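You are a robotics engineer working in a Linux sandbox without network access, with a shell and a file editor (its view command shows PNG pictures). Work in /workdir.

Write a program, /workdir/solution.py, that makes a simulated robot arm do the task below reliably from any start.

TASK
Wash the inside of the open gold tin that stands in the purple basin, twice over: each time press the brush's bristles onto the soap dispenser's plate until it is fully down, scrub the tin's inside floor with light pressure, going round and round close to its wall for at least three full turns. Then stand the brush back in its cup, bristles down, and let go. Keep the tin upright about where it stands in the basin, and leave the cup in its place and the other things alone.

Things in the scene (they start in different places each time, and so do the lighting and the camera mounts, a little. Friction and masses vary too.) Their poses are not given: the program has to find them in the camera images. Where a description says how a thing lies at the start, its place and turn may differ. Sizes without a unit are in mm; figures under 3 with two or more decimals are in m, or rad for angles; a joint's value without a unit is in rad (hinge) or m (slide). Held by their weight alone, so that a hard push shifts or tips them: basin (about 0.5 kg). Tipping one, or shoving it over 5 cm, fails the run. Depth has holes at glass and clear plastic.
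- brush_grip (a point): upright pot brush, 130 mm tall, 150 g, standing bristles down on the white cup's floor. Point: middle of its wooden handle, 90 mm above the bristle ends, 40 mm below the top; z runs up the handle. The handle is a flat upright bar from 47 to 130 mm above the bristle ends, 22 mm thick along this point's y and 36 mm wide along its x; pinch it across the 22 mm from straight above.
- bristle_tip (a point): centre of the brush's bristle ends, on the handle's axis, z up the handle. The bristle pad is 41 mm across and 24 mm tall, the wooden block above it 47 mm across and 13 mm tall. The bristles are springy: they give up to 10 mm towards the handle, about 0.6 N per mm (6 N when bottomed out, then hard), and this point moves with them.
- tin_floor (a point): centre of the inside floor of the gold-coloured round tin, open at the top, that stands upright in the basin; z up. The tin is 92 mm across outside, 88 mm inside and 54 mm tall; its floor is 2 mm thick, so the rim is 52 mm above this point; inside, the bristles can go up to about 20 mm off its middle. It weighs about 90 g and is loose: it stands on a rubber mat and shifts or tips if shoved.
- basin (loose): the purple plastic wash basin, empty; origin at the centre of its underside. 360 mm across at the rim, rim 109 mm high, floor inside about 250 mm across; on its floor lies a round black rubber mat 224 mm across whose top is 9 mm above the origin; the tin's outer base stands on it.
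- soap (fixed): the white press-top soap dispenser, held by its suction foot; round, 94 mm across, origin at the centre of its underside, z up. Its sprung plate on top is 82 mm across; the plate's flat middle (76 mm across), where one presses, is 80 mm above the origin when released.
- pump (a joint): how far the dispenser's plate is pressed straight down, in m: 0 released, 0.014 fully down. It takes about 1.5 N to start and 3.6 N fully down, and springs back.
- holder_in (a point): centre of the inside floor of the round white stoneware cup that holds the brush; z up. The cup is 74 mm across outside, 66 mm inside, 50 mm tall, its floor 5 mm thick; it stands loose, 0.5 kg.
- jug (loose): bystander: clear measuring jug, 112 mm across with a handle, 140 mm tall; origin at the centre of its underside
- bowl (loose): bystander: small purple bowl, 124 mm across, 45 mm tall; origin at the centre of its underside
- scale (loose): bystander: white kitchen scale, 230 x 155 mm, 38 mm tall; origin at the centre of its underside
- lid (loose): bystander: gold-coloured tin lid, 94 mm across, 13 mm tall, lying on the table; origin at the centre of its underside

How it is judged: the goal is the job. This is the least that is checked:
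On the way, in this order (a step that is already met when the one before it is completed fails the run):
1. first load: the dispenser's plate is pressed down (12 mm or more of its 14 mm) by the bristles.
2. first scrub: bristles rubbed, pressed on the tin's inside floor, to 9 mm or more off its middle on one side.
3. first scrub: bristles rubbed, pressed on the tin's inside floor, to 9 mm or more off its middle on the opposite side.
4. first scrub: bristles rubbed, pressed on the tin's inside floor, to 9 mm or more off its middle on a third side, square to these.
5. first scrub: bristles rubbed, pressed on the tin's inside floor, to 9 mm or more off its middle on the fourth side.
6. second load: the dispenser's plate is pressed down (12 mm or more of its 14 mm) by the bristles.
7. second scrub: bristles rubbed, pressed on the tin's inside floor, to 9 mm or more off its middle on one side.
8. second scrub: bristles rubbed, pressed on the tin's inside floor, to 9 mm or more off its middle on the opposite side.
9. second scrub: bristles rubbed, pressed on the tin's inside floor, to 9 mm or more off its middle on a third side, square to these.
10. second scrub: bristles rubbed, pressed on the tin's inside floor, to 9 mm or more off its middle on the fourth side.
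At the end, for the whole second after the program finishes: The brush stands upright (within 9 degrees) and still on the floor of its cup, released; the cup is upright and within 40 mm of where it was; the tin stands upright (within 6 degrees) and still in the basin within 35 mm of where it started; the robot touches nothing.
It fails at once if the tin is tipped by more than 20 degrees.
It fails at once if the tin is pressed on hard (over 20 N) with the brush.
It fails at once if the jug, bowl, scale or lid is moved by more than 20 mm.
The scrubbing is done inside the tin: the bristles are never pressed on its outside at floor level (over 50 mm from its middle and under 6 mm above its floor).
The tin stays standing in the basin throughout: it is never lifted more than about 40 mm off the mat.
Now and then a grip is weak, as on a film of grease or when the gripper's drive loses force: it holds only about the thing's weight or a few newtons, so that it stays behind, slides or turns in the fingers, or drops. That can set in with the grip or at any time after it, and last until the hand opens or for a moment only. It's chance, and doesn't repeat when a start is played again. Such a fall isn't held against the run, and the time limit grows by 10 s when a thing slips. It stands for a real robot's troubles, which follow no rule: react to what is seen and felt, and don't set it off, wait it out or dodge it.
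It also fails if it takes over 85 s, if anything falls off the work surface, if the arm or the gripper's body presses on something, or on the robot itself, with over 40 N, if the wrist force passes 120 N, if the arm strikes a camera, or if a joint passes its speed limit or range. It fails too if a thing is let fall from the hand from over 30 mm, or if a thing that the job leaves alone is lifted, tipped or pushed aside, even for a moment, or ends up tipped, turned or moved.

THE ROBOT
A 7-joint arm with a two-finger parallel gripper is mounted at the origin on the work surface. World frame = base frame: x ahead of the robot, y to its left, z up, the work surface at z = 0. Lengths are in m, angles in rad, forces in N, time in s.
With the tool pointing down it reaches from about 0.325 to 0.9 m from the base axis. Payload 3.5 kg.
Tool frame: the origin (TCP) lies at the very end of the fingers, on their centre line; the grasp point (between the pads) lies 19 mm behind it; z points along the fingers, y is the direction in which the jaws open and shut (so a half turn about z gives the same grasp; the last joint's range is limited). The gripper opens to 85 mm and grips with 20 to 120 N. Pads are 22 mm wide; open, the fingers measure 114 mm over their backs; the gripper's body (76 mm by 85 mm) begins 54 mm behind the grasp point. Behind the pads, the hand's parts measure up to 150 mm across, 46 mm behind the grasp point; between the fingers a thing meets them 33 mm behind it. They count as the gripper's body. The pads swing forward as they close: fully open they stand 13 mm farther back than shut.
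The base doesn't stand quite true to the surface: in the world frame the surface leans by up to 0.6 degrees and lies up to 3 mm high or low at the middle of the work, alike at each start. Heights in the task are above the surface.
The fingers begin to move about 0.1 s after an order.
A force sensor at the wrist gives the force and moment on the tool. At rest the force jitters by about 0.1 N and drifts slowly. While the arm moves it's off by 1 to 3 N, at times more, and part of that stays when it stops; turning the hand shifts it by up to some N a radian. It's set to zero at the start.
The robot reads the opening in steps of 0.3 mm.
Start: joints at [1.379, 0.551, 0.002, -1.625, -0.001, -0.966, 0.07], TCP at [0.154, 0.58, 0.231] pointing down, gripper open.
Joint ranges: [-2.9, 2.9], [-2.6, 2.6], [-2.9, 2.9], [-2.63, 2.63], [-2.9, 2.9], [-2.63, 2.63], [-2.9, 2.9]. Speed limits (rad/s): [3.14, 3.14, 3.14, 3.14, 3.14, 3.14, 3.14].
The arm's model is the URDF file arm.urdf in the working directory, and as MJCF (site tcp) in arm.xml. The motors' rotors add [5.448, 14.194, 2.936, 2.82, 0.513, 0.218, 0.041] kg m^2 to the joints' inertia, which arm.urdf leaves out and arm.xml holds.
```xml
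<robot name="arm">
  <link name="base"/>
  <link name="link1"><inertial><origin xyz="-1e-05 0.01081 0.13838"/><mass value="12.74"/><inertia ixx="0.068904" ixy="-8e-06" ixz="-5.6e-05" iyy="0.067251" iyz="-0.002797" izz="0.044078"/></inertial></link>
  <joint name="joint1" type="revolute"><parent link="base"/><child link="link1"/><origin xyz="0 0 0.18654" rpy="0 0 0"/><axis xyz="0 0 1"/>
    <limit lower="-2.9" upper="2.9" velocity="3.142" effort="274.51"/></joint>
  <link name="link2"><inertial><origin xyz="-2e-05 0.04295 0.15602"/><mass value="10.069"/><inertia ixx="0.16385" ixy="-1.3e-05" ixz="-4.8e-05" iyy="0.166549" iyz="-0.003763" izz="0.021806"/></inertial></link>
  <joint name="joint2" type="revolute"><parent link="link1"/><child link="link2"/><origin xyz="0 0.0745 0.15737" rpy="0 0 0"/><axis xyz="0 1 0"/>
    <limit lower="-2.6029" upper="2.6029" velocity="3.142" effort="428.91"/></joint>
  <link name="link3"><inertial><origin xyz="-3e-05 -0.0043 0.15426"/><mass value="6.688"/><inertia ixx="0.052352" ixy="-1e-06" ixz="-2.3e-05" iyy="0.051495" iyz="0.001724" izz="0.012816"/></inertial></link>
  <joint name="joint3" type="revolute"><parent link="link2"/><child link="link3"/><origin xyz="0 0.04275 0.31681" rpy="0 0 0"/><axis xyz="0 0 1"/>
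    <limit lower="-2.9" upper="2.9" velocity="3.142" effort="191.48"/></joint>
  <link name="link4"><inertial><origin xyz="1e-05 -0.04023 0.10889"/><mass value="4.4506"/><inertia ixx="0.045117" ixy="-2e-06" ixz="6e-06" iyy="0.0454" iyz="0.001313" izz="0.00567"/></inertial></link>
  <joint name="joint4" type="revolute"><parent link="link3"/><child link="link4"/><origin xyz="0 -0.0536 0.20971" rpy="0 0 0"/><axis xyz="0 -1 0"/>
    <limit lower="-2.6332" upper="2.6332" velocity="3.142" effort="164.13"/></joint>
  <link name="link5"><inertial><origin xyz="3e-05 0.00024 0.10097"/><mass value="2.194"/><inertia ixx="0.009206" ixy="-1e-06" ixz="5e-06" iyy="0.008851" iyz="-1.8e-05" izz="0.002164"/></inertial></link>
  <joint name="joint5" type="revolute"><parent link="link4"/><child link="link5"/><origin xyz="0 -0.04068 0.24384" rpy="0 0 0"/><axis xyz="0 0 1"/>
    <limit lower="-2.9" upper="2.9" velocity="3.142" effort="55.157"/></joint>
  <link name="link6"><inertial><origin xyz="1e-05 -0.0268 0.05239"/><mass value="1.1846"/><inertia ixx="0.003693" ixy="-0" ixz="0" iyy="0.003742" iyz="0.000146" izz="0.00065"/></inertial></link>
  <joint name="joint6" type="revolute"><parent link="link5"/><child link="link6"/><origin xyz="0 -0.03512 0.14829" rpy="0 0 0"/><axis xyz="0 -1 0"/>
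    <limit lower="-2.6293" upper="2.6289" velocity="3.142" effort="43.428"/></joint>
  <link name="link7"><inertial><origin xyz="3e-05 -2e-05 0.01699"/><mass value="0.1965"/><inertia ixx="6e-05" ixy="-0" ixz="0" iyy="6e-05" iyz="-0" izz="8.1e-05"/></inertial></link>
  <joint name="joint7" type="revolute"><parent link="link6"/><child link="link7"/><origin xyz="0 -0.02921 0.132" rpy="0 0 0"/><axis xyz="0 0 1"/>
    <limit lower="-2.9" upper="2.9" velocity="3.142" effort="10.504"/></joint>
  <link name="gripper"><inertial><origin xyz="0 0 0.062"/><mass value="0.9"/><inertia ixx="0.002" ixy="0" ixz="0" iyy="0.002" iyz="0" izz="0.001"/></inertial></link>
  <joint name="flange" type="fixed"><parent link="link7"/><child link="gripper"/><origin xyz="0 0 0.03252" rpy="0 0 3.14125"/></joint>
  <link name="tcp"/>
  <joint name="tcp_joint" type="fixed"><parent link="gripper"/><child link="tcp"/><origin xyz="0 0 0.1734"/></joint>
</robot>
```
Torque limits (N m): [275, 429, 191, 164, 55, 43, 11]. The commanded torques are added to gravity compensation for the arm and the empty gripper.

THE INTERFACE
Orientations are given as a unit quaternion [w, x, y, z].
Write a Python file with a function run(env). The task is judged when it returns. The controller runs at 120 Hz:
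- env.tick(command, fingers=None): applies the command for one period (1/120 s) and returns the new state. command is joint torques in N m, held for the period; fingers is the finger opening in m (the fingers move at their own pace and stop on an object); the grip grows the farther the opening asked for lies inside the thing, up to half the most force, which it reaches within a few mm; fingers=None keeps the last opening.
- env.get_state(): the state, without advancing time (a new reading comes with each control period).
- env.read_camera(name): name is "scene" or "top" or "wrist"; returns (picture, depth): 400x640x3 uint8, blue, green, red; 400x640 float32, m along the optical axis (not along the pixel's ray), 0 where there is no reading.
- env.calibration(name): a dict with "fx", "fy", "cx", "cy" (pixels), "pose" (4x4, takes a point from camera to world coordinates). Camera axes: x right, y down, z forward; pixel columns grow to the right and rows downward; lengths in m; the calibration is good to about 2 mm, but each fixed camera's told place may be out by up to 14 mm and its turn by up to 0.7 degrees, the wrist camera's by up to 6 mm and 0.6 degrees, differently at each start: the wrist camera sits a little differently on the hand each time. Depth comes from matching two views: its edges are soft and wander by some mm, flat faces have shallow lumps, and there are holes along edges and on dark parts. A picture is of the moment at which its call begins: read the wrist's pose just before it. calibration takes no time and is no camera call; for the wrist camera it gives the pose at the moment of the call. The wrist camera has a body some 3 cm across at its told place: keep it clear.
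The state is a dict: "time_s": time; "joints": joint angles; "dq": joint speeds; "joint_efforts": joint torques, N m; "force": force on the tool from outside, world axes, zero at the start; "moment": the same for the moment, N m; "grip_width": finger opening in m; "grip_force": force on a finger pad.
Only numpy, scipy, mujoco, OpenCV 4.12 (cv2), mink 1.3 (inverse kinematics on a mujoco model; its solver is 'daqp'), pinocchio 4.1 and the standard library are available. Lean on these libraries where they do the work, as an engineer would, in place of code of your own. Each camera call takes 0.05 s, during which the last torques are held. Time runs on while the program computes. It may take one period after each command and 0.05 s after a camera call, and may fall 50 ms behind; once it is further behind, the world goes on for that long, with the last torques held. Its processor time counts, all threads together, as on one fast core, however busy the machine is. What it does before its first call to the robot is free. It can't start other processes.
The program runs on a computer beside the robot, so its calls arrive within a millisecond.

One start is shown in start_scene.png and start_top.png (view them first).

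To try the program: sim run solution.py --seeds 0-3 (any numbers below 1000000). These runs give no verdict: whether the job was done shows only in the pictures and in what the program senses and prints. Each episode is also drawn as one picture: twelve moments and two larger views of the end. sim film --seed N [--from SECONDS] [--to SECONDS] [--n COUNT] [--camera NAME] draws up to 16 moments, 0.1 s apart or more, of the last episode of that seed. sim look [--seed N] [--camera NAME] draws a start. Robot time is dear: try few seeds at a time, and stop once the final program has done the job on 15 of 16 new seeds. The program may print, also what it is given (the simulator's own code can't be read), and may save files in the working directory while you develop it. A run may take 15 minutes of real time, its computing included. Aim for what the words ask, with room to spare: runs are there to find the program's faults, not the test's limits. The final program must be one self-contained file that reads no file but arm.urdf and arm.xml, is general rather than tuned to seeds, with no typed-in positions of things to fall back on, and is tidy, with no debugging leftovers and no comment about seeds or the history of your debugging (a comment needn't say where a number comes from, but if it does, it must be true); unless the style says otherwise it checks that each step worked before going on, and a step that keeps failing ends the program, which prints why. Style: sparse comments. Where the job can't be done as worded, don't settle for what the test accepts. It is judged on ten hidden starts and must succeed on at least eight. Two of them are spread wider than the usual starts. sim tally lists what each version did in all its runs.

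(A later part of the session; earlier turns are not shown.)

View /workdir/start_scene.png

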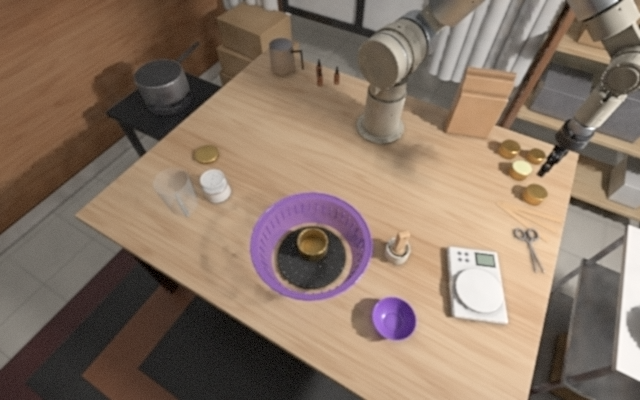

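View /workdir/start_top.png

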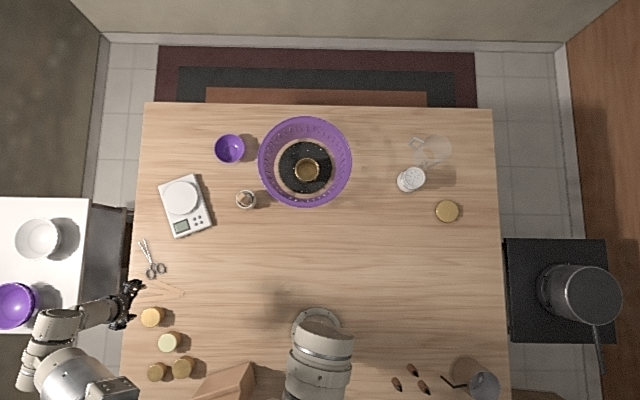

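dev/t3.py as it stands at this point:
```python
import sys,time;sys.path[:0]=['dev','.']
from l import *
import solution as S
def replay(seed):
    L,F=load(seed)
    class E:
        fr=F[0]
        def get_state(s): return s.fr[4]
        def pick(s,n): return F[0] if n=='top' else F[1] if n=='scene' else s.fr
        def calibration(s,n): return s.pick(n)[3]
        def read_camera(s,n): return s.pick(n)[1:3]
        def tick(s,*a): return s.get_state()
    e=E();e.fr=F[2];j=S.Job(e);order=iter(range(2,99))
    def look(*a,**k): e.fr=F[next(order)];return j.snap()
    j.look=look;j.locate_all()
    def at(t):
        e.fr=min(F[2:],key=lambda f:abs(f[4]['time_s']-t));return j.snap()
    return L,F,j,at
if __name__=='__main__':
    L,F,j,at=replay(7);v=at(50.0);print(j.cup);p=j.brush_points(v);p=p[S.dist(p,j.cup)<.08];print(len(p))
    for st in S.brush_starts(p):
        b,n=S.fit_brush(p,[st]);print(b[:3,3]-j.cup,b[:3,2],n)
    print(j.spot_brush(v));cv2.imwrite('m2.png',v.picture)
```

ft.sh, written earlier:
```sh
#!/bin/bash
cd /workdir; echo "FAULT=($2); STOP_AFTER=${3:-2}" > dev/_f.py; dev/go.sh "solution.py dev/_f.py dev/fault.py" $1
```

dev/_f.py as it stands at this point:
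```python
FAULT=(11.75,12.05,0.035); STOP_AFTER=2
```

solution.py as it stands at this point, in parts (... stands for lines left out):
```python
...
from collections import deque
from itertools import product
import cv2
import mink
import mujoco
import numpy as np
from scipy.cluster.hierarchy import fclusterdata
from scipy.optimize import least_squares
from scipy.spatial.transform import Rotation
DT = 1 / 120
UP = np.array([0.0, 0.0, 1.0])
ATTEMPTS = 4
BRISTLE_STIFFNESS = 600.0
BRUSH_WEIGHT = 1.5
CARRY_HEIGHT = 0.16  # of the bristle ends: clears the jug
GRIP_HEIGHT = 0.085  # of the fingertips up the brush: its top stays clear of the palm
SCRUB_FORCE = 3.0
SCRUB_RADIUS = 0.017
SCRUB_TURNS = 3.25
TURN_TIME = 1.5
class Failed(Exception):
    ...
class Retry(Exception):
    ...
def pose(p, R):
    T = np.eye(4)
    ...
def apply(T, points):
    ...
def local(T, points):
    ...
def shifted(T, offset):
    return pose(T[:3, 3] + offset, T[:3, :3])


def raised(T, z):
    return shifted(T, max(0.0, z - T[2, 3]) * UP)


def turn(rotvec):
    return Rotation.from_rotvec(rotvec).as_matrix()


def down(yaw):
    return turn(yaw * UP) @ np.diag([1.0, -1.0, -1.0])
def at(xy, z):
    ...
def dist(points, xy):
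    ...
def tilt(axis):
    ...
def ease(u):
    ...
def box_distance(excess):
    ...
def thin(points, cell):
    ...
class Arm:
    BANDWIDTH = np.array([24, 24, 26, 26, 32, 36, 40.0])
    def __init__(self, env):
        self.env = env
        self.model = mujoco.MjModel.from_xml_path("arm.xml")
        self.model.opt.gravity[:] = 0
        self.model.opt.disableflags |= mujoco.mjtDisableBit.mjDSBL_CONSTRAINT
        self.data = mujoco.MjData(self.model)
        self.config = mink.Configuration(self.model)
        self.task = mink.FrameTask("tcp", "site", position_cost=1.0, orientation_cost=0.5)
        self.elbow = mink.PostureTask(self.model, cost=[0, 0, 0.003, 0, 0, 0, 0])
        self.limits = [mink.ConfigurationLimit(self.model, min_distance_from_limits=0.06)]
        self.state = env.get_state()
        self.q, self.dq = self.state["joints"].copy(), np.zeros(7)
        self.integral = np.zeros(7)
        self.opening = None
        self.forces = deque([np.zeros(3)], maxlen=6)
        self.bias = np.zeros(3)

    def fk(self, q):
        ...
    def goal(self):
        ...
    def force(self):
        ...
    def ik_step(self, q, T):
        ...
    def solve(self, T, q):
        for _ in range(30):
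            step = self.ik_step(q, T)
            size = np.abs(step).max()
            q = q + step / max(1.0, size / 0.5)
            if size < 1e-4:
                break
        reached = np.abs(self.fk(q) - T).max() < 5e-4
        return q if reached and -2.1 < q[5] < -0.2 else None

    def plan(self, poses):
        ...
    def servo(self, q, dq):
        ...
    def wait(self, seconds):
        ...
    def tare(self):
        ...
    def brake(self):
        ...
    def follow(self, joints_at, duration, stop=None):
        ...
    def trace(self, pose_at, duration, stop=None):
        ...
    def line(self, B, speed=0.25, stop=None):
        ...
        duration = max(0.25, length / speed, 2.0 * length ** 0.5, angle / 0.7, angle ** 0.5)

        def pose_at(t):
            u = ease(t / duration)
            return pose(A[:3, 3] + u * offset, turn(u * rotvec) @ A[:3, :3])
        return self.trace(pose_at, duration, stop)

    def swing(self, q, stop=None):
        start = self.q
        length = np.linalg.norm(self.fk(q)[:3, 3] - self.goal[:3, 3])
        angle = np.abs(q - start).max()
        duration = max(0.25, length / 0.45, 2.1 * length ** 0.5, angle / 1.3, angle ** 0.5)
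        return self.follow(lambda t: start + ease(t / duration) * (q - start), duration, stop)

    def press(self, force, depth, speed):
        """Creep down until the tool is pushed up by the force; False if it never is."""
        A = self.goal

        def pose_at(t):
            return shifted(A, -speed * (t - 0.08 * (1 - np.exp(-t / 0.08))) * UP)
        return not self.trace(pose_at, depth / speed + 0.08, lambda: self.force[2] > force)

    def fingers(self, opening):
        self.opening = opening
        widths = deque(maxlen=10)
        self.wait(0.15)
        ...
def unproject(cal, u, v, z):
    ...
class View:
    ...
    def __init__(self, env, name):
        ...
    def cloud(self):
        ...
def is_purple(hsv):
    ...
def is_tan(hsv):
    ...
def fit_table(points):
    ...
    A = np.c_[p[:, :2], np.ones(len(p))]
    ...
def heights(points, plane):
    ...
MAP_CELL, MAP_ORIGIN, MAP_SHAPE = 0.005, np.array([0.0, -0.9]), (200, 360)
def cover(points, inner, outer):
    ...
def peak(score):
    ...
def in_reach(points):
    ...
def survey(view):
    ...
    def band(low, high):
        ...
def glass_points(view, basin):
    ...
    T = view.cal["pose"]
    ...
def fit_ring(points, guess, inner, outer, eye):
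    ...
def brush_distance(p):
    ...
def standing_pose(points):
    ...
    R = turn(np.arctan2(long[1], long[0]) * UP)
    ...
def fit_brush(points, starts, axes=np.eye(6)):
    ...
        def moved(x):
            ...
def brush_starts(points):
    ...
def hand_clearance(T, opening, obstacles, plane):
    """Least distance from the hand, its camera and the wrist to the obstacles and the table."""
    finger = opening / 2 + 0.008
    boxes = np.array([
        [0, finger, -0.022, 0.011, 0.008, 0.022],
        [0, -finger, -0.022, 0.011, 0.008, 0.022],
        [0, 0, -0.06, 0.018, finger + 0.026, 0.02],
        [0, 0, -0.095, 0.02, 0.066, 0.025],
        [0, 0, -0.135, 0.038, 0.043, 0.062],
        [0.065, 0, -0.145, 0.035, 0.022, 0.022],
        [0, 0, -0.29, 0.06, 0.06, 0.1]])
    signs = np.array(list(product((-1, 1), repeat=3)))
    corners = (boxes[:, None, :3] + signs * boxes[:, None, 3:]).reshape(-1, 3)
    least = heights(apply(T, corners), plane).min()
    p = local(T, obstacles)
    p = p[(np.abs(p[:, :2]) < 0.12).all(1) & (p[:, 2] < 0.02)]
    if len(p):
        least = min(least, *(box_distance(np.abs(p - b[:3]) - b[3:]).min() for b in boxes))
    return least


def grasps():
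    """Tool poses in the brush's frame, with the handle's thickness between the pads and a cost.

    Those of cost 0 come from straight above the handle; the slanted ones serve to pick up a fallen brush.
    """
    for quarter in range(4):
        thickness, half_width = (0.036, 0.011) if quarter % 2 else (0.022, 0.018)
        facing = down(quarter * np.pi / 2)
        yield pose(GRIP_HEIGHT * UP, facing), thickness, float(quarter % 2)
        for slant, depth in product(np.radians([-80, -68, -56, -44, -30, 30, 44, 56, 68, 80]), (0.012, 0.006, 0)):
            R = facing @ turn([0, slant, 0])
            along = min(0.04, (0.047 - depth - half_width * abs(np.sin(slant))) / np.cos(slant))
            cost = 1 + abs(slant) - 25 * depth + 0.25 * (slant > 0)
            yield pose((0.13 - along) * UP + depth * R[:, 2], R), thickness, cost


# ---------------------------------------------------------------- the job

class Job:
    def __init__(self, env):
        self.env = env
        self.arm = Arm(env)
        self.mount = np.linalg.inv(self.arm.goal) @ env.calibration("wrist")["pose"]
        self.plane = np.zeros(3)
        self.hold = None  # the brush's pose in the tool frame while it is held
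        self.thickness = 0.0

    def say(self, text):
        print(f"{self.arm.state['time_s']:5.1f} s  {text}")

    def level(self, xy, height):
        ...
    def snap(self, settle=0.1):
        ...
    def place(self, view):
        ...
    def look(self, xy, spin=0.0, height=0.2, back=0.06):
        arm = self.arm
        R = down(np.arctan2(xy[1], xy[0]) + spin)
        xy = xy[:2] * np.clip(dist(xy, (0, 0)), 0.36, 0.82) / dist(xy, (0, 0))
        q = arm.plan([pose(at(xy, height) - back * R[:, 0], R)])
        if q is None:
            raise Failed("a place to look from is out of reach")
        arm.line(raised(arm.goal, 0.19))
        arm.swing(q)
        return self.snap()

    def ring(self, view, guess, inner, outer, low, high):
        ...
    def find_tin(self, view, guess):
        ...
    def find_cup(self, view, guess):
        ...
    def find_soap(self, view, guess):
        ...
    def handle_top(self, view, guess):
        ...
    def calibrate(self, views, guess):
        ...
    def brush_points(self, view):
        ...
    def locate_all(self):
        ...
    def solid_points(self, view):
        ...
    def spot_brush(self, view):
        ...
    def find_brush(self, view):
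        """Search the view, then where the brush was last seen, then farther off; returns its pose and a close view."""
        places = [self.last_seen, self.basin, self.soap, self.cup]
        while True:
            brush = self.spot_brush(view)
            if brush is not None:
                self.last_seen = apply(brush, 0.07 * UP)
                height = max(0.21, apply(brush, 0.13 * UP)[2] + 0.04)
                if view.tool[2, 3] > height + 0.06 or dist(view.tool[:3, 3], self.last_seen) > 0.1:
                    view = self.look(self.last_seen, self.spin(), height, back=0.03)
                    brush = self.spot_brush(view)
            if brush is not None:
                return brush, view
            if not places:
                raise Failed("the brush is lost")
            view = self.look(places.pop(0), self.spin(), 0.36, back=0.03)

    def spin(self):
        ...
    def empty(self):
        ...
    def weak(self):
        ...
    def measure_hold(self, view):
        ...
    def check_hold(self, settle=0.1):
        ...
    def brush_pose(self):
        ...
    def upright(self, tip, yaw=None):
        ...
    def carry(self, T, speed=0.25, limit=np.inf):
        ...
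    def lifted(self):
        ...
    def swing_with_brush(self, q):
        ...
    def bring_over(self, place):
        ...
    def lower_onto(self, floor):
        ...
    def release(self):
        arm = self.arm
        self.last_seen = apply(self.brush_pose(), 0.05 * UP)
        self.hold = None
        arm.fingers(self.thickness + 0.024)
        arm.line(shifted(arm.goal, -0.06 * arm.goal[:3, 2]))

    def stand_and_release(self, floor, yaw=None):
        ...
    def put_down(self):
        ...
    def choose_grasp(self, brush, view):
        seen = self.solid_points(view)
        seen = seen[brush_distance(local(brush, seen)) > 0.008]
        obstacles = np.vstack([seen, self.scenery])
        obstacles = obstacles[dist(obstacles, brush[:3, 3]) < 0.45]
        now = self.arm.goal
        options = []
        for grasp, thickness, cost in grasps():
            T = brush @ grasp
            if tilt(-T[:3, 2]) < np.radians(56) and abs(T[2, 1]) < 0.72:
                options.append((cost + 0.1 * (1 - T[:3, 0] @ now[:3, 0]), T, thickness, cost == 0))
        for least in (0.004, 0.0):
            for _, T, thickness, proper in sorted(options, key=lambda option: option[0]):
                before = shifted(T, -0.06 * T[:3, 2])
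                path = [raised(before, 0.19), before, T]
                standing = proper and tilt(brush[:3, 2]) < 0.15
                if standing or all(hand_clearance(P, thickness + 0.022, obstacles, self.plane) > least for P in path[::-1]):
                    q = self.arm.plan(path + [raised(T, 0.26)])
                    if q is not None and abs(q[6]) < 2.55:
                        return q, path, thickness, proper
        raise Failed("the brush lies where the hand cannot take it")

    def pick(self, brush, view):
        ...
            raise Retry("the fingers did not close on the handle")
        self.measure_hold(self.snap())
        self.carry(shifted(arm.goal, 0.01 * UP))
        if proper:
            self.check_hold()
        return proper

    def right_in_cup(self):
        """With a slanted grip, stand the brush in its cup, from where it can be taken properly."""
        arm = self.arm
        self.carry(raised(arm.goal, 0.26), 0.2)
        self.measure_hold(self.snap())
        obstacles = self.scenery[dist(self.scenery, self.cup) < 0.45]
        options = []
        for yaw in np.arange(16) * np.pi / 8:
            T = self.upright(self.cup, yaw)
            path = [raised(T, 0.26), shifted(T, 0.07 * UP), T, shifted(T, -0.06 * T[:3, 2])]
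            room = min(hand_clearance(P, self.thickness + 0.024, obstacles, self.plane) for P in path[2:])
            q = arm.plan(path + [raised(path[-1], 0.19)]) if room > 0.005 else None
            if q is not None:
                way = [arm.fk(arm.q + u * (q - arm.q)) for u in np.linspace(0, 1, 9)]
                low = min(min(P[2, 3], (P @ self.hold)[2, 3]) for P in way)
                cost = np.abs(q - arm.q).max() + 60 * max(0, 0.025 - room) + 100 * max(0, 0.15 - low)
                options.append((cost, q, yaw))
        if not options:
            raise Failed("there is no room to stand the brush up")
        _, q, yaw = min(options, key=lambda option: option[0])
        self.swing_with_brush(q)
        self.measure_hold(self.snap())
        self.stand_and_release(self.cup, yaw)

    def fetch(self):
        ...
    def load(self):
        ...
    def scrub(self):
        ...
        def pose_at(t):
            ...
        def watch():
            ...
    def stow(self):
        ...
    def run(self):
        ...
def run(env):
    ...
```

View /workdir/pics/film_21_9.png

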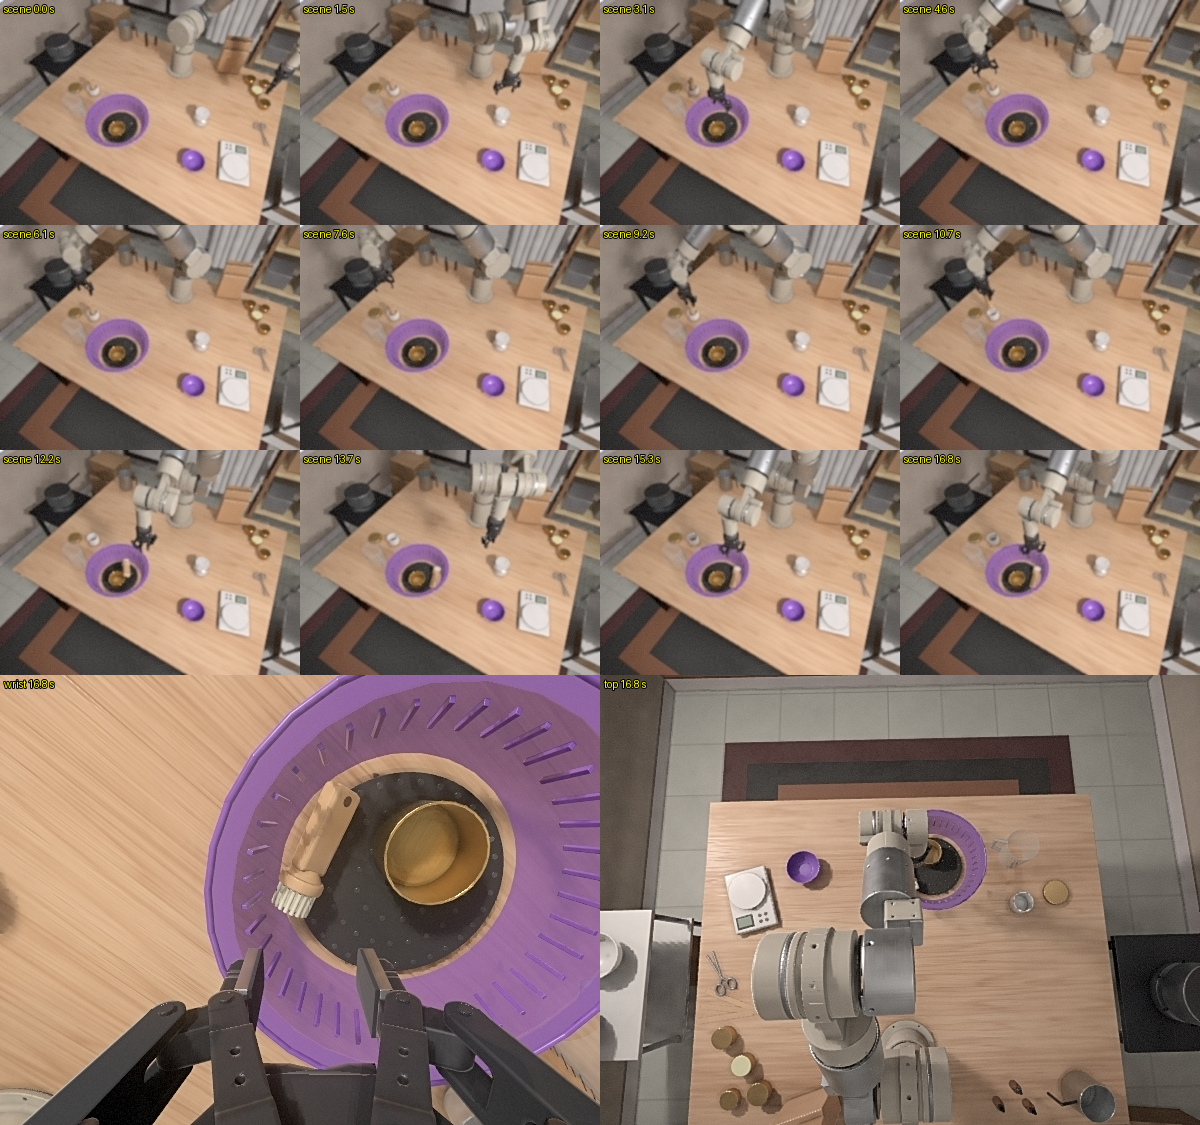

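```bash
cd /workdir; cp data/r9.pkl data/rd9.pkl; cat > dev/t4.py <<'E'
from t3 import *
L,F,j,at=replay(sys.argv[1]);v=at(float(sys.argv[2]));j.last_seen=v.tool[:3,3];b=j.spot_brush(v);print(b,j.basin,j.tin)
seen=j.solid_points(v);seen=seen[S.brush_distance(S.local(b,seen))>.008]
for g,th,c in S.grasps():
    T=b@g
    if S.tilt(-T[:3,2])<1 and abs(T[2,1])<.72:
        print(T[:3,2],T[:3,1],th,round(c,2),[round(1e3*S.hand_clearance(T,th+.022,o,j.plane),1) for o in (seen,j.scenery)])
E
python3 dev/t4.py d9 15.2
```

```text
[[-0.2275  0.209   0.9511  0.5615]
 [ 0.7677 -0.5624  0.3072 -0.0406]
 [ 0.5991  0.8    -0.0325  0.0375]
 [ 0.      0.      0.      1.    ]] [ 0.6558 -0.1147] [ 0.6958 -0.0988  0.015 ]
[-0.371   0.5005 -0.7822] [-0.2275  0.7677  0.5991] 0.036 2.1 [np.float64(-17.8), np.float64(-7.9)]
[-0.371   0.5005 -0.7822] [-0.2275  0.7677  0.5991] 0.036 2.25 [np.float64(-16.8), np.float64(-6.3)]
[-0.371   0.5005 -0.7822] [-0.2275  0.7677  0.5991] 0.036 2.4 [np.float64(-16.7), np.float64(-2.6)]
[-0.5501  0.4064 -0.7296] [-0.2275  0.7677  0.5991] 0.036 1.89 [np.float64(-17.1), np.float64(-9.0)]
[-0.5501  0.4064 -0.7296] [-0.2275  0.7677  0.5991] 0.036 2.04 [np.float64(-15.9), np.float64(-6.6)]
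[-0.5501  0.4064 -0.7296] [-0.2275  0.7677  0.5991] 0.036 2.19 [np.float64(-15.6), np.float64(-3.1)]
[-0.7051  0.2945 -0.6451] [-0.2275  0.7677  0.5991] 0.036 1.68 [np.float64(-18.5), np.float64(-13.9)]
[-0.7051  0.2945 -0.6451] [-0.2275  0.7677  0.5991] 0.036 1.83 [np.float64(-16.8), np.float64(-13.1)]
[-0.7051  0.2945 -0.6451] [-0.2275  0.7677  0.5991] 0.036 1.98 [np.float64(-16.9), np.float64(-9.3)]
[-0.7051  0.2945 -0.6451] [ 0.2275 -0.7677 -0.5991] 0.036 1.93 [np.float64(-18.5), np.float64(-15.5)]
[-0.7051  0.2945 -0.6451] [ 0.2275 -0.7677 -0.5991] 0.036 2.08 [np.float64(-16.8), np.float64(-21.0)]
[-0.7051  0.2945 -0.6451] [ 0.2275 -0.7677 -0.5991] 0.036 2.23 [np.float64(-16.9), np.float64(-17.0)]
[-0.5501  0.4064 -0.7296] [ 0.2275 -0.7677 -0.5991] 0.036 2.14 [np.float64(-17.1), np.float64(-11.0)]
[-0.5501  0.4064 -0.7296] [ 0.2275 -0.7677 -0.5991] 0.036 2.29 [np.float64(-15.9), np.float64(-10.7)]
[-0.5501  0.4064 -0.7296] [ 0.2275 -0.7677 -0.5991] 0.036 2.44 [np.float64(-15.6), np.float64(-6.5)]
[-0.371   0.5005 -0.7822] [ 0.2275 -0.7677 -0.5991] 0.036 2.35 [np.float64(-17.8), np.float64(-7.9)]
[-0.371   0.5005 -0.7822] [ 0.2275 -0.7677 -0.5991] 0.036 2.5 [np.float64(-16.8), np.float64(-6.3)]
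[-0.371   0.5005 -0.7822] [ 0.2275 -0.7677 -0.5991] 0.036 2.65 [np.float64(-16.7), np.float64(-2.6)]
```

```bash
cd /workdir; cat > dev/ed.py <<'E'
s=open('/workdir/solution.py').read()
def rep(a,b):
    global s
    assert s.count(a)==1,(s.count(a),a)
    s=s.replace(a,b)
def between(a,b,new):
    global s
    i=s.index(a);k=s.index(b,i);s=s[:i]+new+s[k:]
def save(): open('/workdir/solution.py','w').write(s)
E
python3 - <<'E'
exec(open('dev/ed.py').read())
between("def grasps():","# ---------------------------------------------------------------- the job",'''def grasps():
    """Tool poses in the brush's frame, each with its finger opening and a cost.

    Those of cost 0 come from straight above the handle; the others serve to pick up a fallen brush.
    """
    for roll in np.radians(np.arange(0, 360, 15)):
        opening = 0.036 + 2 * (0.0106 * abs(np.sin(roll)) + 0.004 * abs(np.cos(roll)))
        half_width = 0.007 + 0.0106 * abs(np.cos(roll)) + 0.004 * abs(np.sin(roll))
        askew = abs(np.sin(2 * roll))
        if askew < 1e-6:
            yield pose(GRIP_HEIGHT * UP, down(roll)), opening, float(abs(np.sin(roll)) > 0.5)
        for slant, depth in product(np.radians([30, 44, 56, 68, 78, 88]), (0.012, 0.006, 0)):
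            along = min(0.04, (0.047 - depth - half_width * np.sin(slant)) / np.cos(slant))
            for side in (-1, 1):
                R = down(roll) @ turn([0, side * slant, 0])
                cost = 1.3 + slant - 40 * depth + 0.3 * askew + 0.1 * side
                yield pose((0.13 - along) * UP + depth * R[:, 2], R), opening, cost


def squared(hold, normal):
    """The brush's pose in the hand once the closing pads have turned a face of its handle to them."""
    jaw = hold[1, :3] * np.sign(hold[1, :3] @ normal)
    return hold @ pose(np.zeros(3), turn(np.arctan2(np.cross(normal, jaw)[2], normal @ jaw) * UP))


''')
between("        for grasp, thickness, cost in grasps():","    def right_in_cup",'''        for grasp, opening, cost in grasps():
            T = brush @ grasp
            if tilt(-T[:3, 2]) < np.radians(56) and abs(T[2, 1]) < 0.65:
                order = cost + 0.1 * (1 - T[:3, 0] @ now[:3, 0]) + (cost > 0) * abs(T[2, 1])
                options.append((order, T, opening, cost == 0))
        options.sort(key=lambda option: option[0])
        tight = []
        for _, T, opening, proper in options:
            before = shifted(T, -0.06 * T[:3, 2])
            path = [raised(before, 0.19), before, T]
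            if proper and tilt(brush[:3, 2]) < 0.15:
                room = np.inf
            else:
                room = hand_clearance(T, opening, obstacles, self.plane)
                if room > -0.002:
                    room = min(room, *(hand_clearance(P, opening, obstacles, self.plane) for P in path[:2]))
            q = self.arm.plan(path + [raised(T, 0.26)]) if room > -0.002 else None
            if q is not None and abs(q[6]) < 2.55:
                if room > 0.004:
                    return q, path, opening, proper
                tight.append((room, (q, path, opening, proper)))
        if not tight:
            raise Failed("the brush lies where the hand cannot take it")
        return max(tight, key=lambda option: option[0])[1]

    def pick(self, brush, view):
        """Grasp the loose brush; returns whether the grip is the one from straight above."""
        arm = self.arm
        q, (_, before, T), self.opening, proper = self.choose_grasp(brush, view)
        arm.opening = self.opening
        arm.swing(q)
        arm.line(before)
        arm.bias = np.mean(arm.forces, 0)
        if not arm.line(T, 0.1, lambda: np.linalg.norm(arm.force) > 10):
            arm.line(shifted(arm.goal, 0.004 * UP))
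        arm.fingers(0.0)
        flat = arm.state["grip_width"] < 0.029
        self.hold = squared(np.linalg.inv(T) @ brush, np.eye(3)[int(flat)])
        if self.empty() or arm.state["grip_width"] > 0.042:
            self.release()
            raise Retry("the fingers did not close on the handle")
        self.measure_hold(self.snap())
        self.carry(shifted(arm.goal, 0.01 * UP))
        if proper:
            self.check_hold()
        return proper and flat

''')
rep("self.thickness = 0.0","self.opening = None")
rep("arm.fingers(self.thickness + 0.024)","arm.fingers(self.opening)")
rep("hand_clearance(P, self.thickness + 0.024,","hand_clearance(P, self.opening,")
between("    def right_in_cup(self):","        obstacles = self.scenery[dist(self.scenery, self.cup)",'''    def choose_stance(self):
        """Joints above the cup and the brush's turn for standing it there with the present grip."""
        arm = self.arm
''')
rep('''        _, q, yaw = min(options, key=lambda option: option[0])
''','''        return min(options, key=lambda option: option[0])[1:]

    def right_in_cup(self):
        """With a slanted grip, stand the brush in its cup, from where it can be taken properly."""
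        self.carry(raised(self.arm.goal, 0.26), 0.2)
        self.measure_hold(self.snap())
        q, yaw = self.choose_stance()
''')
save()
E
cat > dev/t4.py <<'E'
from t3 import *
L,F,j,at=replay(sys.argv[1]);v=at(float(sys.argv[2]));j.last_seen=v.tool[:3,3];b=j.spot_brush(v);j.arm.q=F[-1][4]['joints']
t=time.process_time();r=j.choose_grasp(b,v);print(time.process_time()-t,r[0],r[1][2],r[2:])
for seed in ('d9',7,8):
  L,F,j,at=replay(seed);j.opening=.058;j.arm.q=r[0]
  for sl in (-88,-78,-68,-56,-44,44,56,68,78,88):
    R=S.down(np.pi/2)@S.turn([0,np.radians(sl),0]);j.hold=np.linalg.inv(S.pose(.09*S.UP+.006*R[:,2],R))
    t=time.process_time()
    try: print(seed,sl,j.choose_stance(),round(time.process_time()-t,2))
    except S.Failed as w: print(seed,sl,w)
E
OMP_NUM_THREADS=1 python3 dev/t4.py d9 15.2
```

```text
Traceback (most recent call last):
  File "/workdir/dev/t4.py", line 3, in <module>
    t=time.process_time();r=j.choose_grasp(b,v);print(time.process_time()-t,r[0],r[1][2],r[2:])
                            ~~~~~~~~~~~~~~^^^^^
  File "/workdir/solution.py", line 791, in choose_grasp
    raise Failed("the brush lies where the hand cannot take it")
solution.Failed: the brush lies where the hand cannot take it
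```

```bash
cd /workdir; cat > dev/t5.py <<'E'
from t3 import *
L,F,j,at=replay(sys.argv[1]);v=at(float(sys.argv[2]));j.last_seen=v.tool[:3,3];b=j.spot_brush(v)
seen=j.solid_points(v);seen=seen[S.brush_distance(S.local(b,seen))>.008]
o=[]
for g,th,c in S.grasps():
    T=b@g
    if S.tilt(-T[:3,2])<1 and abs(T[2,1])<.65:
        o.append((min(r:=[round(1e3*S.hand_clearance(T,th,o,j.plane),1) for o in (seen,j.scenery)]),r,T,th,c))
for _,r,T,th,c in sorted(o,key=lambda x:-x[0])[:8]: print(r,T[:3,2],T[:3,1],T[:3,3],th,c)
T=sorted(o,key=lambda x:-x[0])[0][2];p=S.local(T,seen);k=(abs(p[:,:2])<[.015,.05]).all(1)&(p[:,2]<.001);print(p[k]*1e3,S.heights(seen[k],j.plane)*1e3)
cv2.imwrite('m.png',cv2.resize(np.hstack([v.picture[50:280,250:500],hz(v.depth,v.cal,0,.08)[50:280,250:500]]),None,fx=3,fy=3))
E
python3 dev/t5.py d9 15.2; awk 'END{print NR}' solution.py; sed -n 1,12p solution.py | cat -A | head -14
```

View /workdir/m.png

```text
[np.float64(-7.7), np.float64(-8.3)] [-0.2635  0.0371 -0.9639] [-0.3015  0.946   0.1188] [ 0.6471 -0.013   0.0346] 0.05835973856023009 2.8211644376909084
[np.float64(-7.7), np.float64(-8.3)] [-0.1004  0.0924 -0.9906] [-0.3015  0.946   0.1188] [ 0.6471 -0.013   0.0346] 0.05835973856023009 2.9956973628903416
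[np.float64(-7.7), np.float64(-8.3)] [-0.2635  0.0371 -0.9639] [ 0.3015 -0.946  -0.1188] [ 0.6471 -0.013   0.0346] 0.05835973856023009 3.0211644376909086
[np.float64(-7.7), np.float64(-8.3)] [-0.1004  0.0924 -0.9906] [ 0.3015 -0.946  -0.1188] [ 0.6471 -0.013   0.0346] 0.05835973856023009 3.1956973628903422
[np.float64(-10.0), np.float64(-9.5)] [-0.2635  0.0371 -0.9639] [-0.3015  0.946   0.1188] [ 0.6456 -0.0128  0.0288] 0.05835973856023009 2.5811644376909086
[np.float64(-10.0), np.float64(-9.0)] [-0.1004  0.0924 -0.9906] [-0.3015  0.946   0.1188] [ 0.6465 -0.0124  0.0286] 0.05835973856023009 2.7556973628903414
[np.float64(-10.0), np.float64(-9.5)] [-0.2635  0.0371 -0.9639] [ 0.3015 -0.946  -0.1188] [ 0.6456 -0.0128  0.0288] 0.05835973856023009 2.7811644376909093
[np.float64(-10.0), np.float64(-9.0)] [-0.1004  0.0924 -0.9906] [ 0.3015 -0.946  -0.1188] [ 0.6465 -0.0124  0.0286] 0.05835973856023009 2.955697362890342
[[ -2.1001  44.8669 -23.2314]
 [ -1.529   46.5841 -28.6818]
 [ -1.4249  48.058  -31.6471]
 [  1.8717  49.4462 -35.8346]
 [ -3.8615  42.5821 -18.3715]
 [ -5.3593  45.6984 -20.339 ]
 [ -3.6044  45.6986 -24.6427]
 [ -2.3671  48.3726 -31.2539]
 [ -4.0667  48.408  -27.1194]
 [ -3.03   -49.72   -26.8414]
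 [ -0.4788 -49.2361 -32.4274]
 [ -0.6529 -47.2557 -38.4311]
 [ -7.9152 -49.9401 -19.6129]
 [ -6.9937 -48.5076 -28.1341]
 [ -4.259  -47.7874 -34.2758]
 [ -3.8521 -47.2486 -40.2381]
 [-11.4588 -49.7961 -16.7479]
 [-10.0533 -49.433  -18.7126]
 [ -8.3698 -48.7117 -24.1017]
 [ -9.0221 -47.9209 -27.4943]
 [ -6.2022 -47.3108 -35.8223]
 [ -5.0784 -47.3182 -36.778 ]
 [ -8.7837 -48.7078 -40.023 ]
 [-13.9357 -49.0264 -28.2447]
 [-10.6868 -47.6006 -36.0006]
 [-11.3654 -46.9943 -38.7996]] [57.2383 62.8208 65.8685 70.8688 51.8667 53.7467 58.3213 65.2939 60.8998 49.7188 55.7788 61.7403 41.5333 50.1254 56.7924 62.6931 37.9196 40.1981 45.882  49.0771 57.857
 59.0527 61.106  48.4642 56.8918 59.488 ]
946
"""Wash the gold tin twice with the pot brush, then stand the brush back in its cup."""$
from collections import deque$
from itertools import product$
$
import cv2$
import mink$
import mujoco$
import numpy as np$
from scipy.cluster.hierarchy import fclusterdata$
from scipy.optimize import least_squares$
from scipy.spatial.transform import Rotation$
$
```

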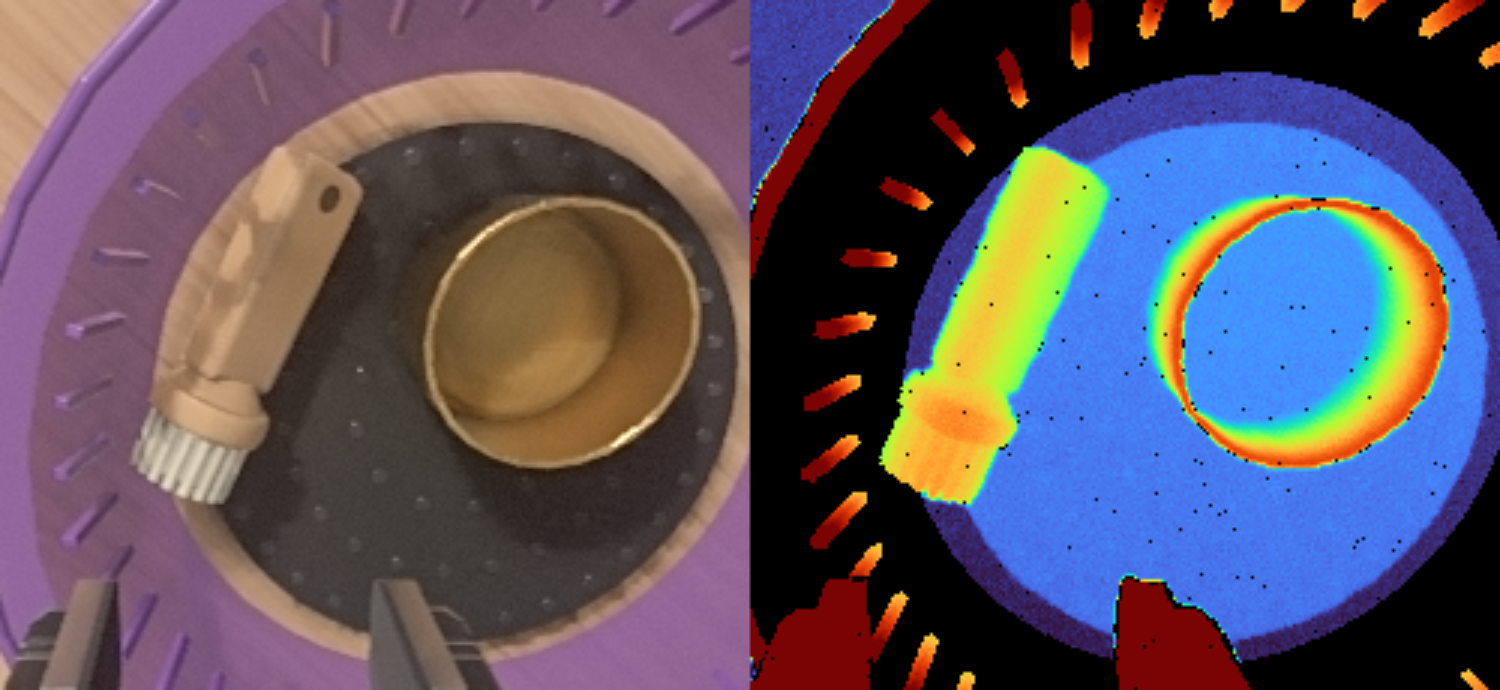

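```bash
cd /workdir; cat > dev/t6.py <<'E'
from t3 import *
L,F,j,at=replay('d9')
for t in (3,15.2,10.2):
    v=at(t);p=v.in_tool[v.smooth&(v.in_tool[:,2]<.004)&(v.height>.085)]*1e3;print(j.arm.state['grip_width'])
    print([(z,np.percentile(abs(p[k,1]),[1,99.5]).round(),np.percentile(p[k,0],99).round()) for z in range(0,-110,-8) if (k:=(abs(p[:,2]-z+2)<2)&(abs(p[:,1])>11)).sum()>5])
E
python3 dev/t6.py | sed 's/array//g;s/np.float64//g'
```

```text
0.085488
[(-16, ([42., 46.]), (10.0)), (-24, ([42., 56.]), (11.0)), (-32, ([42., 56.]), (11.0)), (-40, ([42., 56.]), (11.0)), (-48, ([42., 55.]), (11.0)), (-56, ([44., 65.]), (13.0)), (-64, ([39., 73.]), (13.0)), (-72, ([32., 73.]), (16.0)), (-80, ([11., 72.]), (17.0)), (-88, ([11., 71.]), (18.0)), (-96, ([11., 28.]), (20.0))]
0.045864
[(-8, ([23., 29.]), (11.0)), (-16, ([23., 36.]), (11.0)), (-24, ([23., 36.]), (11.0)), (-32, ([23., 37.]), (11.0)), (-40, ([23., 29.]), (11.0)), (-48, ([25., 52.]), (13.0)), (-56, ([23., 56.]), (13.0)), (-64, ([31., 58.]), (12.0)), (-72, ([17., 59.]), (17.0)), (-80, ([11., 61.]), (17.0)), (-88, ([12., 64.]), (17.0)), (-96, ([11., 22.]), (20.0))]
0.021528
[(-8, ([ 12., 145.]), (119.0)), (-16, ([11., 23.]), (11.0)), (-24, ([11., 23.]), (11.0)), (-32, ([11., 23.]), (11.0)), (-40, ([11., 32.]), (12.0)), (-48, ([13., 37.]), (13.0)), (-56, ([12., 45.]), (12.0)), (-64, ([35., 49.]), (12.0)), (-72, ([11., 53.]), (17.0)), (-80, ([11., 58.]), (17.0)), (-88, ([11., 62.]), (17.0)), (-96, ([11., 20.]), (20.0))]
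```

```bash
cd /workdir; python3 - <<'E'
exec(open('dev/ed.py').read())
between("    finger = opening / 2 + 0.008","        [0, 0, -0.135, 0.038",'''    half = opening / 2
    boxes = np.array([  # centres and half sizes in the tool frame
        [0, half + 0.004, -0.007, 0.011, 0.004, 0.006],
        [0, -half - 0.004, -0.007, 0.011, 0.004, 0.006],
        [0, half + 0.007, -0.028, 0.011, 0.007, 0.017],
        [0, -half - 0.007, -0.028, 0.011, 0.007, 0.017],
        [0, 0, -0.057, 0.014, half + 0.033, 0.012],
        [0, 0, -0.094, 0.019, 0.066, 0.026],
''')
between("        opening = 0.036 + 2 *","def squared",'''        width = 0.014 + 2 * (0.0106 * abs(np.sin(roll)) + 0.004 * abs(np.cos(roll)))
        half_depth = 0.007 + 0.0106 * abs(np.cos(roll)) + 0.004 * abs(np.sin(roll))
        askew = abs(np.sin(2 * roll))
        if askew < 1e-6:
            yield pose(GRIP_HEIGHT * UP, down(roll)), width + 0.022, float(abs(np.sin(roll)) > 0.5)
        for slant, depth in product(np.radians([30, 44, 56, 68, 78, 88]), (0.012, 0.006, 0.001)):
            palm = (0.047 - depth - half_depth * np.sin(slant)) / np.cos(slant)
            for side, along in product((-1, 1), {min(palm, 0.035), min(palm, 0.055)}):
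                R = down(roll) @ turn([0, side * slant, 0])
                cost = 1.2 + slant - 40 * depth + 0.3 * askew + 0.1 * side + 5 * along
                yield pose((0.13 - along) * UP + depth * R[:, 2], R), width + 0.014, cost


''')
rep("if room > -0.002:","if room > -0.005:");rep("if room > -0.002 else","if room > -0.005 else")
rep("                if room > 0.004:","                if room > 0.003:")
rep("        obstacles = np.vstack([seen, self.scenery])\n        obstacles = obstacles[dist(obstacles, brush[:3, 3]) < 0.45]\n",
"        obstacles = thin(np.vstack([seen, self.scenery]), 0.006)\n        obstacles = obstacles[dist(obstacles, brush[:3, 3]) < 0.35]\n")
rep("    p = p[(np.abs(p[:, :2]) < 0.12).all(1) & (p[:, 2] < 0.02)]","    p = p[(np.abs(p[:, 0] - 0.02) < 0.105) & (np.abs(p[:, 1]) < 0.09) & (p[:, 2] < 0.01)]")
save()
E
OMP_NUM_THREADS=1 python3 dev/t4.py d9 15.2;python3 dev/t5.py d9 15.2 | head -8
```

```text
0.289806016 [-0.0228  0.7161  0.0054 -1.4213  0.0973 -1.1088 -0.3787] [[ 0.9482  0.3015 -0.1004  0.6328]
 [ 0.3106 -0.946   0.0924 -0.0175]
 [-0.0671 -0.1188 -0.9906  0.0341]
 [ 0.      0.      0.      1.    ]] (np.float64(0.05035973856023009), np.False_)
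d9 -88 there is no room to stand the brush up
d9 -78 (array([-0.5113,  0.7681, -0.0136, -2.3919, -2.4885, -1.3701,  0.0194]), np.float64(0.39269908169872414)) 0.05
d9 -68 (array([-0.5368,  0.6336, -0.0105, -2.36  , -2.4677, -1.0654, -0.0938]), np.float64(0.39269908169872414)) 0.06
d9 -56 (array([-1.1146,  0.5673,  0.    , -1.8641,  1.4535, -0.8472,  0.8966]), np.float64(1.5707963267948966)) 0.05
d9 -44 (array([-0.8818,  1.0411,  0.0048, -0.7253,  0.4968, -1.9658,  0.7458]), np.float64(3.141592653589793)) 0.04
d9 44 (array([-1.0912,  0.8423,  0.2797, -1.1044,  0.4616, -1.5994, -2.1185]), np.float64(5.890486225480862)) 0.06
d9 56 (array([-0.3388,  0.6134, -0.0143, -2.0833, -1.5883, -0.8853,  2.5964]), np.float64(3.141592653589793)) 0.05
d9 68 (array([-0.6303,  0.8213, -0.678 , -2.0706,  2.2776, -1.2733, -2.5128]), np.float64(4.319689898685965)) 0.06
d9 78 (array([-1.4969,  1.1369,  0.9626, -1.0945,  0.416 , -1.7449, -1.8915]), np.float64(5.890486225480862)) 0.06
d9 88 (array([-1.5075,  1.2308,  0.9856, -1.0514,  0.4989, -1.8079, -1.8787]), np.float64(5.890486225480862)) 0.05
7 -88 there is no room to stand the brush up
7 -78 (array([-0.4907,  0.7656, -0.0136, -2.428 , -2.4719, -1.3961,  0.0409]), np.float64(0.39269908169872414)) 0.07
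7 -68 (array([-0.5183,  0.6255, -0.0105, -2.396 , -2.4578, -1.0886, -0.0762]), np.float64(0.39269908169872414)) 0.06
7 -56 (array([-1.1217,  0.5493, -0.0001, -1.9066,  1.47  , -0.8492,  0.8635]), np.float64(1.5707963267948966)) 0.05
7 -44 (array([-0.8797,  1.0011,  0.0042, -0.8143,  0.4894, -1.9217,  0.7226]), np.float64(3.141592653589793)) 0.04
7 44 (array([-1.0955,  0.8123,  0.2761, -1.1691,  0.4688, -1.5698, -2.1376]), np.float64(5.890486225480862)) 0.05
7 56 (array([-1.2172,  1.0262,  0.7706, -0.9103,  0.1671, -1.9663, -2.0935]), np.float64(0.0)) 0.03
7 68 (array([-0.6728,  0.7817, -0.6177, -2.1222,  2.2708, -1.2594, -2.5779]), np.float64(4.319689898685965)) 0.05
7 78 (array([-1.6611,  0.9663,  0.8661, -1.5247,  0.6755, -1.2899, -2.0681]), np.float64(5.497787143782138)) 0.04
7 88 (array([-1.8425,  1.1744,  1.1972, -1.5859,  0.5179, -1.2041, -1.932 ]), np.float64(5.497787143782138)) 0.04
8 -88 there is no room to stand the brush up
8 -78 (array([-0.4872,  0.8253, -0.3366, -2.5068, -2.7584, -1.4087,  0.2944]), np.float64(0.39269908169872414)) 0.05
8 -68 (array([-0.6553,  0.6159, -0.1475, -2.5064, -2.7688, -1.132 ,  0.0761]), np.float64(0.39269908169872414)) 0.08
8 -56 (array([-1.2605,  0.4477, -0.    , -2.1635,  1.8473, -0.7175,  0.6276]), np.float64(1.1780972450961724)) 0.04
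8 -44 (array([-0.9871,  0.9441,  0.0037, -0.95  ,  0.415 , -1.8964,  0.5877]), np.float64(3.141592653589793)) 0.08
8 44 (array([-1.2001,  0.6929,  0.0826, -1.4277,  0.6747, -1.3813, -2.1699]), np.float64(5.497787143782138)) 0.05
8 56 (array([-1.3805,  0.9801,  0.822 , -1.0602,  0.1066, -1.9562, -2.1665]), np.float64(0.0)) 0.06
8 68 (array([-0.9215,  0.7726, -0.5958, -2.1468,  2.0794, -1.3684, -2.6463]), np.float64(4.319689898685965)) 0.07
8 78 (array([ 0.1263,  1.5277, -1.0859, -1.399 , -0.1419, -1.083 ,  1.9933]), np.float64(2.356194490192345)) 0.07
8 88 (array([ 0.1328,  1.7289, -1.2372, -1.3622, -0.0539, -1.1031,  1.954 ]), np.float64(2.356194490192345)) 0.06
[np.float64(-0.9), np.float64(1.5)] [-0.1004  0.0924 -0.9906] [-0.3015  0.946   0.1188] [ 0.6328 -0.0175  0.0341] 0.0503597385602301 3.130697362890341
[np.float64(-0.9), np.float64(1.5)] [-0.1004  0.0924 -0.9906] [ 0.3015 -0.946  -0.1188] [ 0.6328 -0.0175  0.0341] 0.05035973856023009 3.3306973628903416
[np.float64(-1.6), np.float64(-1.0)] [-0.2635  0.0371 -0.9639] [-0.3015  0.946   0.1188] [ 0.6326 -0.0175  0.0341] 0.0503597385602301 2.956164437690908
[np.float64(-1.6), np.float64(-1.0)] [-0.2635  0.0371 -0.9639] [ 0.3015 -0.946  -0.1188] [ 0.6326 -0.0175  0.0341] 0.05035973856023009 3.156164437690909
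[np.float64(-2.6), np.float64(-1.0)] [-0.2635  0.0371 -0.9639] [-0.3015  0.946   0.1188] [ 0.6313 -0.0174  0.0293] 0.0503597385602301 2.756164437690908
[np.float64(-2.6), np.float64(-1.2)] [-0.1004  0.0924 -0.9906] [-0.3015  0.946   0.1188] [ 0.6323 -0.017   0.0291] 0.0503597385602301 2.9306973628903408
[np.float64(-2.6), np.float64(-1.0)] [-0.2635  0.0371 -0.9639] [ 0.3015 -0.946  -0.1188] [ 0.6313 -0.0174  0.0293] 0.05035973856023009 2.9561644376909086
[np.float64(-2.6), np.float64(-1.2)] [-0.1004  0.0924 -0.9906] [ 0.3015 -0.946  -0.1188] [ 0.6323 -0.017   0.0291] 0.05035973856023009 3.1306973628903414
```

```bash
cd /workdir; python3 - <<'E'
exec(open('dev/ed.py').read())
rep("def turn(rotvec):",'''def aloft(T):
    """The tool pose, raised until the empty hand clears everything on the table."""
    return raised(T, 0.19 + 0.07 * np.sin(tilt(-T[:3, 2])))


def turn(rotvec):''')
rep("return q if reached and -2.1 < q[5] < -0.2 else None","return q if reached and q[1] < 1.5 and q[3] > -2.5 and -2.1 < q[5] < -0.2 else None")
between("    def swing(self","    def press(",'''    def swing(self, q, stop=None):
        """Move in joint space, arched so that the tool does not sag on the way."""
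        start, middle = self.q, (self.q + q) / 2
        A, B = self.fk(start), self.fk(q)
        arch = self.ik_step(middle, raised(self.fk(middle), (A[2, 3] + B[2, 3]) / 2))
        length, angle = np.linalg.norm(B[:3, 3] - A[:3, 3]), np.abs(q - start).max() + np.abs(arch).max()
        duration = max(0.25, length / 0.45, 2.1 * length ** 0.5, angle / 1.3, angle ** 0.5)

        def joints_at(t):
            u = ease(t / duration)
            return start + u * (q - start) + 4 * u * (1 - u) * arch
        return self.follow(joints_at, duration, stop)

''')
rep("        arm.line(raised(arm.goal, 0.19))\n","        arm.line(aloft(arm.goal))\n")
rep('''                if view.tool[2, 3] > height + 0.06 or dist(view.tool[:3, 3], self.last_seen) > 0.1:
''','''                far = view.tool[2, 3] > height + 0.06 or dist(view.tool[:3, 3], self.last_seen) > 0.1
                if far or tilt(-view.tool[:3, 2]) > 0.3:
''')
between("        options.sort(key=lambda option: option[0])","    def pick(",'''
        def route(T):
            before = shifted(T, -0.06 * T[:3, 2])
            return [aloft(before), before, T, raised(T, 0.26)]

        def feasible():
            """Roomy grasps by cost, then the tight ones by the room they leave."""
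            tight = []
            for _, T, opening, proper in sorted(options, key=lambda option: option[0]):
                room = np.inf
                if not proper or tilt(brush[:3, 2]) > 0.15:
                    room = hand_clearance(T, opening, obstacles, self.plane)
                    if room > -0.005:
                        room = min(room, *(hand_clearance(P, opening, obstacles, self.plane) for P in route(T)[:2]))
                if room > 0.003:
                    yield T, opening, proper
                elif room > -0.005:
                    tight.append((room, (T, opening, proper)))
            yield from (grasp for _, grasp in sorted(tight, key=lambda option: -option[0]))

        for T, opening, proper in feasible():
            q = self.arm.plan(route(T))
            if q is not None and abs(q[6]) < 2.55 and (proper or self.stance(np.linalg.inv(T) @ brush, opening)):
                return q, route(T), opening, proper
        raise Failed("the brush lies where the hand cannot take it")

''')
rep("q, (_, before, T), self.opening, proper = self.choose_grasp(brush, view)\n        arm.opening = self.opening\n","q, (_, before, T, _), self.opening, proper = self.choose_grasp(brush, view)\n        arm.line(aloft(arm.goal))\n        arm.opening = self.opening\n")
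between("    def choose_stance","    def fetch",'''    def stance(self, hold, opening):
        """Joints above the cup and the brush's turn for standing it there with a slanted grip, or None."""
        arm = self.arm
        obstacles = self.scenery[dist(self.scenery, self.cup) < 0.45]
        options = []
        for yaw in np.arange(24) * np.pi / 12:
            T = pose(self.cup, turn(yaw * UP)) @ np.linalg.inv(hold)
            away = shifted(T, -0.06 * T[:3, 2])
            room = min(hand_clearance(P, opening, obstacles, self.plane) for P in (T, away))
            q = arm.plan([raised(T, 0.26), shifted(T, 0.07 * UP), T, away, aloft(away)]) if room > 0.004 else None
            if q is not None:
                options.append((np.abs(q - arm.q).max() + 60 * max(0, 0.025 - room), q, yaw))
        return min(options, key=lambda option: option[0])[1:] if options else None

    def right_in_cup(self):
        """With a slanted grip, stand the brush in its cup, from where it can be taken properly."""
        self.carry(raised(self.arm.goal, 0.26), 0.2)
        self.measure_hold(self.snap())
        stance = self.stance(self.hold, self.opening)
        if stance is None:
            raise Failed("there is no room to stand the brush up")
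        q, yaw = stance
        self.swing_with_brush(q)
        self.measure_hold(self.snap())
        self.stand_and_release(self.cup, yaw)

''')
save()
E
dev/ft.sh 9 "11.75,12.05,0.035"
```

```text
seed 9: ran (32.82 s, 1.03 s of it while the program computed)
  peaks (forces smoothed over 0.04 s; joint_speed as a share of its limit): {'wrist_N': 4.96, 'joint_speed': 0.77}
  printed:
      7.4 s  brush at [ 0.502 -0.433  0.003] axis [0. 0. 1.]
      7.4 s  grasp z [ 0.  0. -1.] (np.float64(0.044), True) q [-0.65  0.7  -0.   -1.47  0.   -0.97 -0.76]
     10.4 s  brush in hand
     12.7 s  load: the brush has left the hand
     16.2 s  brush at [ 0.566 -0.201  0.037] axis [ 0.94  0.35 -0.04]
     16.2 s  grasp z [-0.41 -0.1  -0.91] (np.float64(0.036), np.False_) q [ 0.04  1.15 -0.56 -0.76  0.29 -1.69  2.44]
     29.0 s  brush at [ 0.504 -0.433  0.003] axis [0. 0. 1.]
     29.0 s  grasp z [ 0.  0. -1.] (np.float64(0.044), True) q [-0.65  0.7   0.01 -1.47 -0.   -0.98  1.26]
     31.4 s  brush in hand
     31.4 s  gave up: test over
seed 9 drawn, picture: /workdir/pics/film_22_9.png
1 run
```

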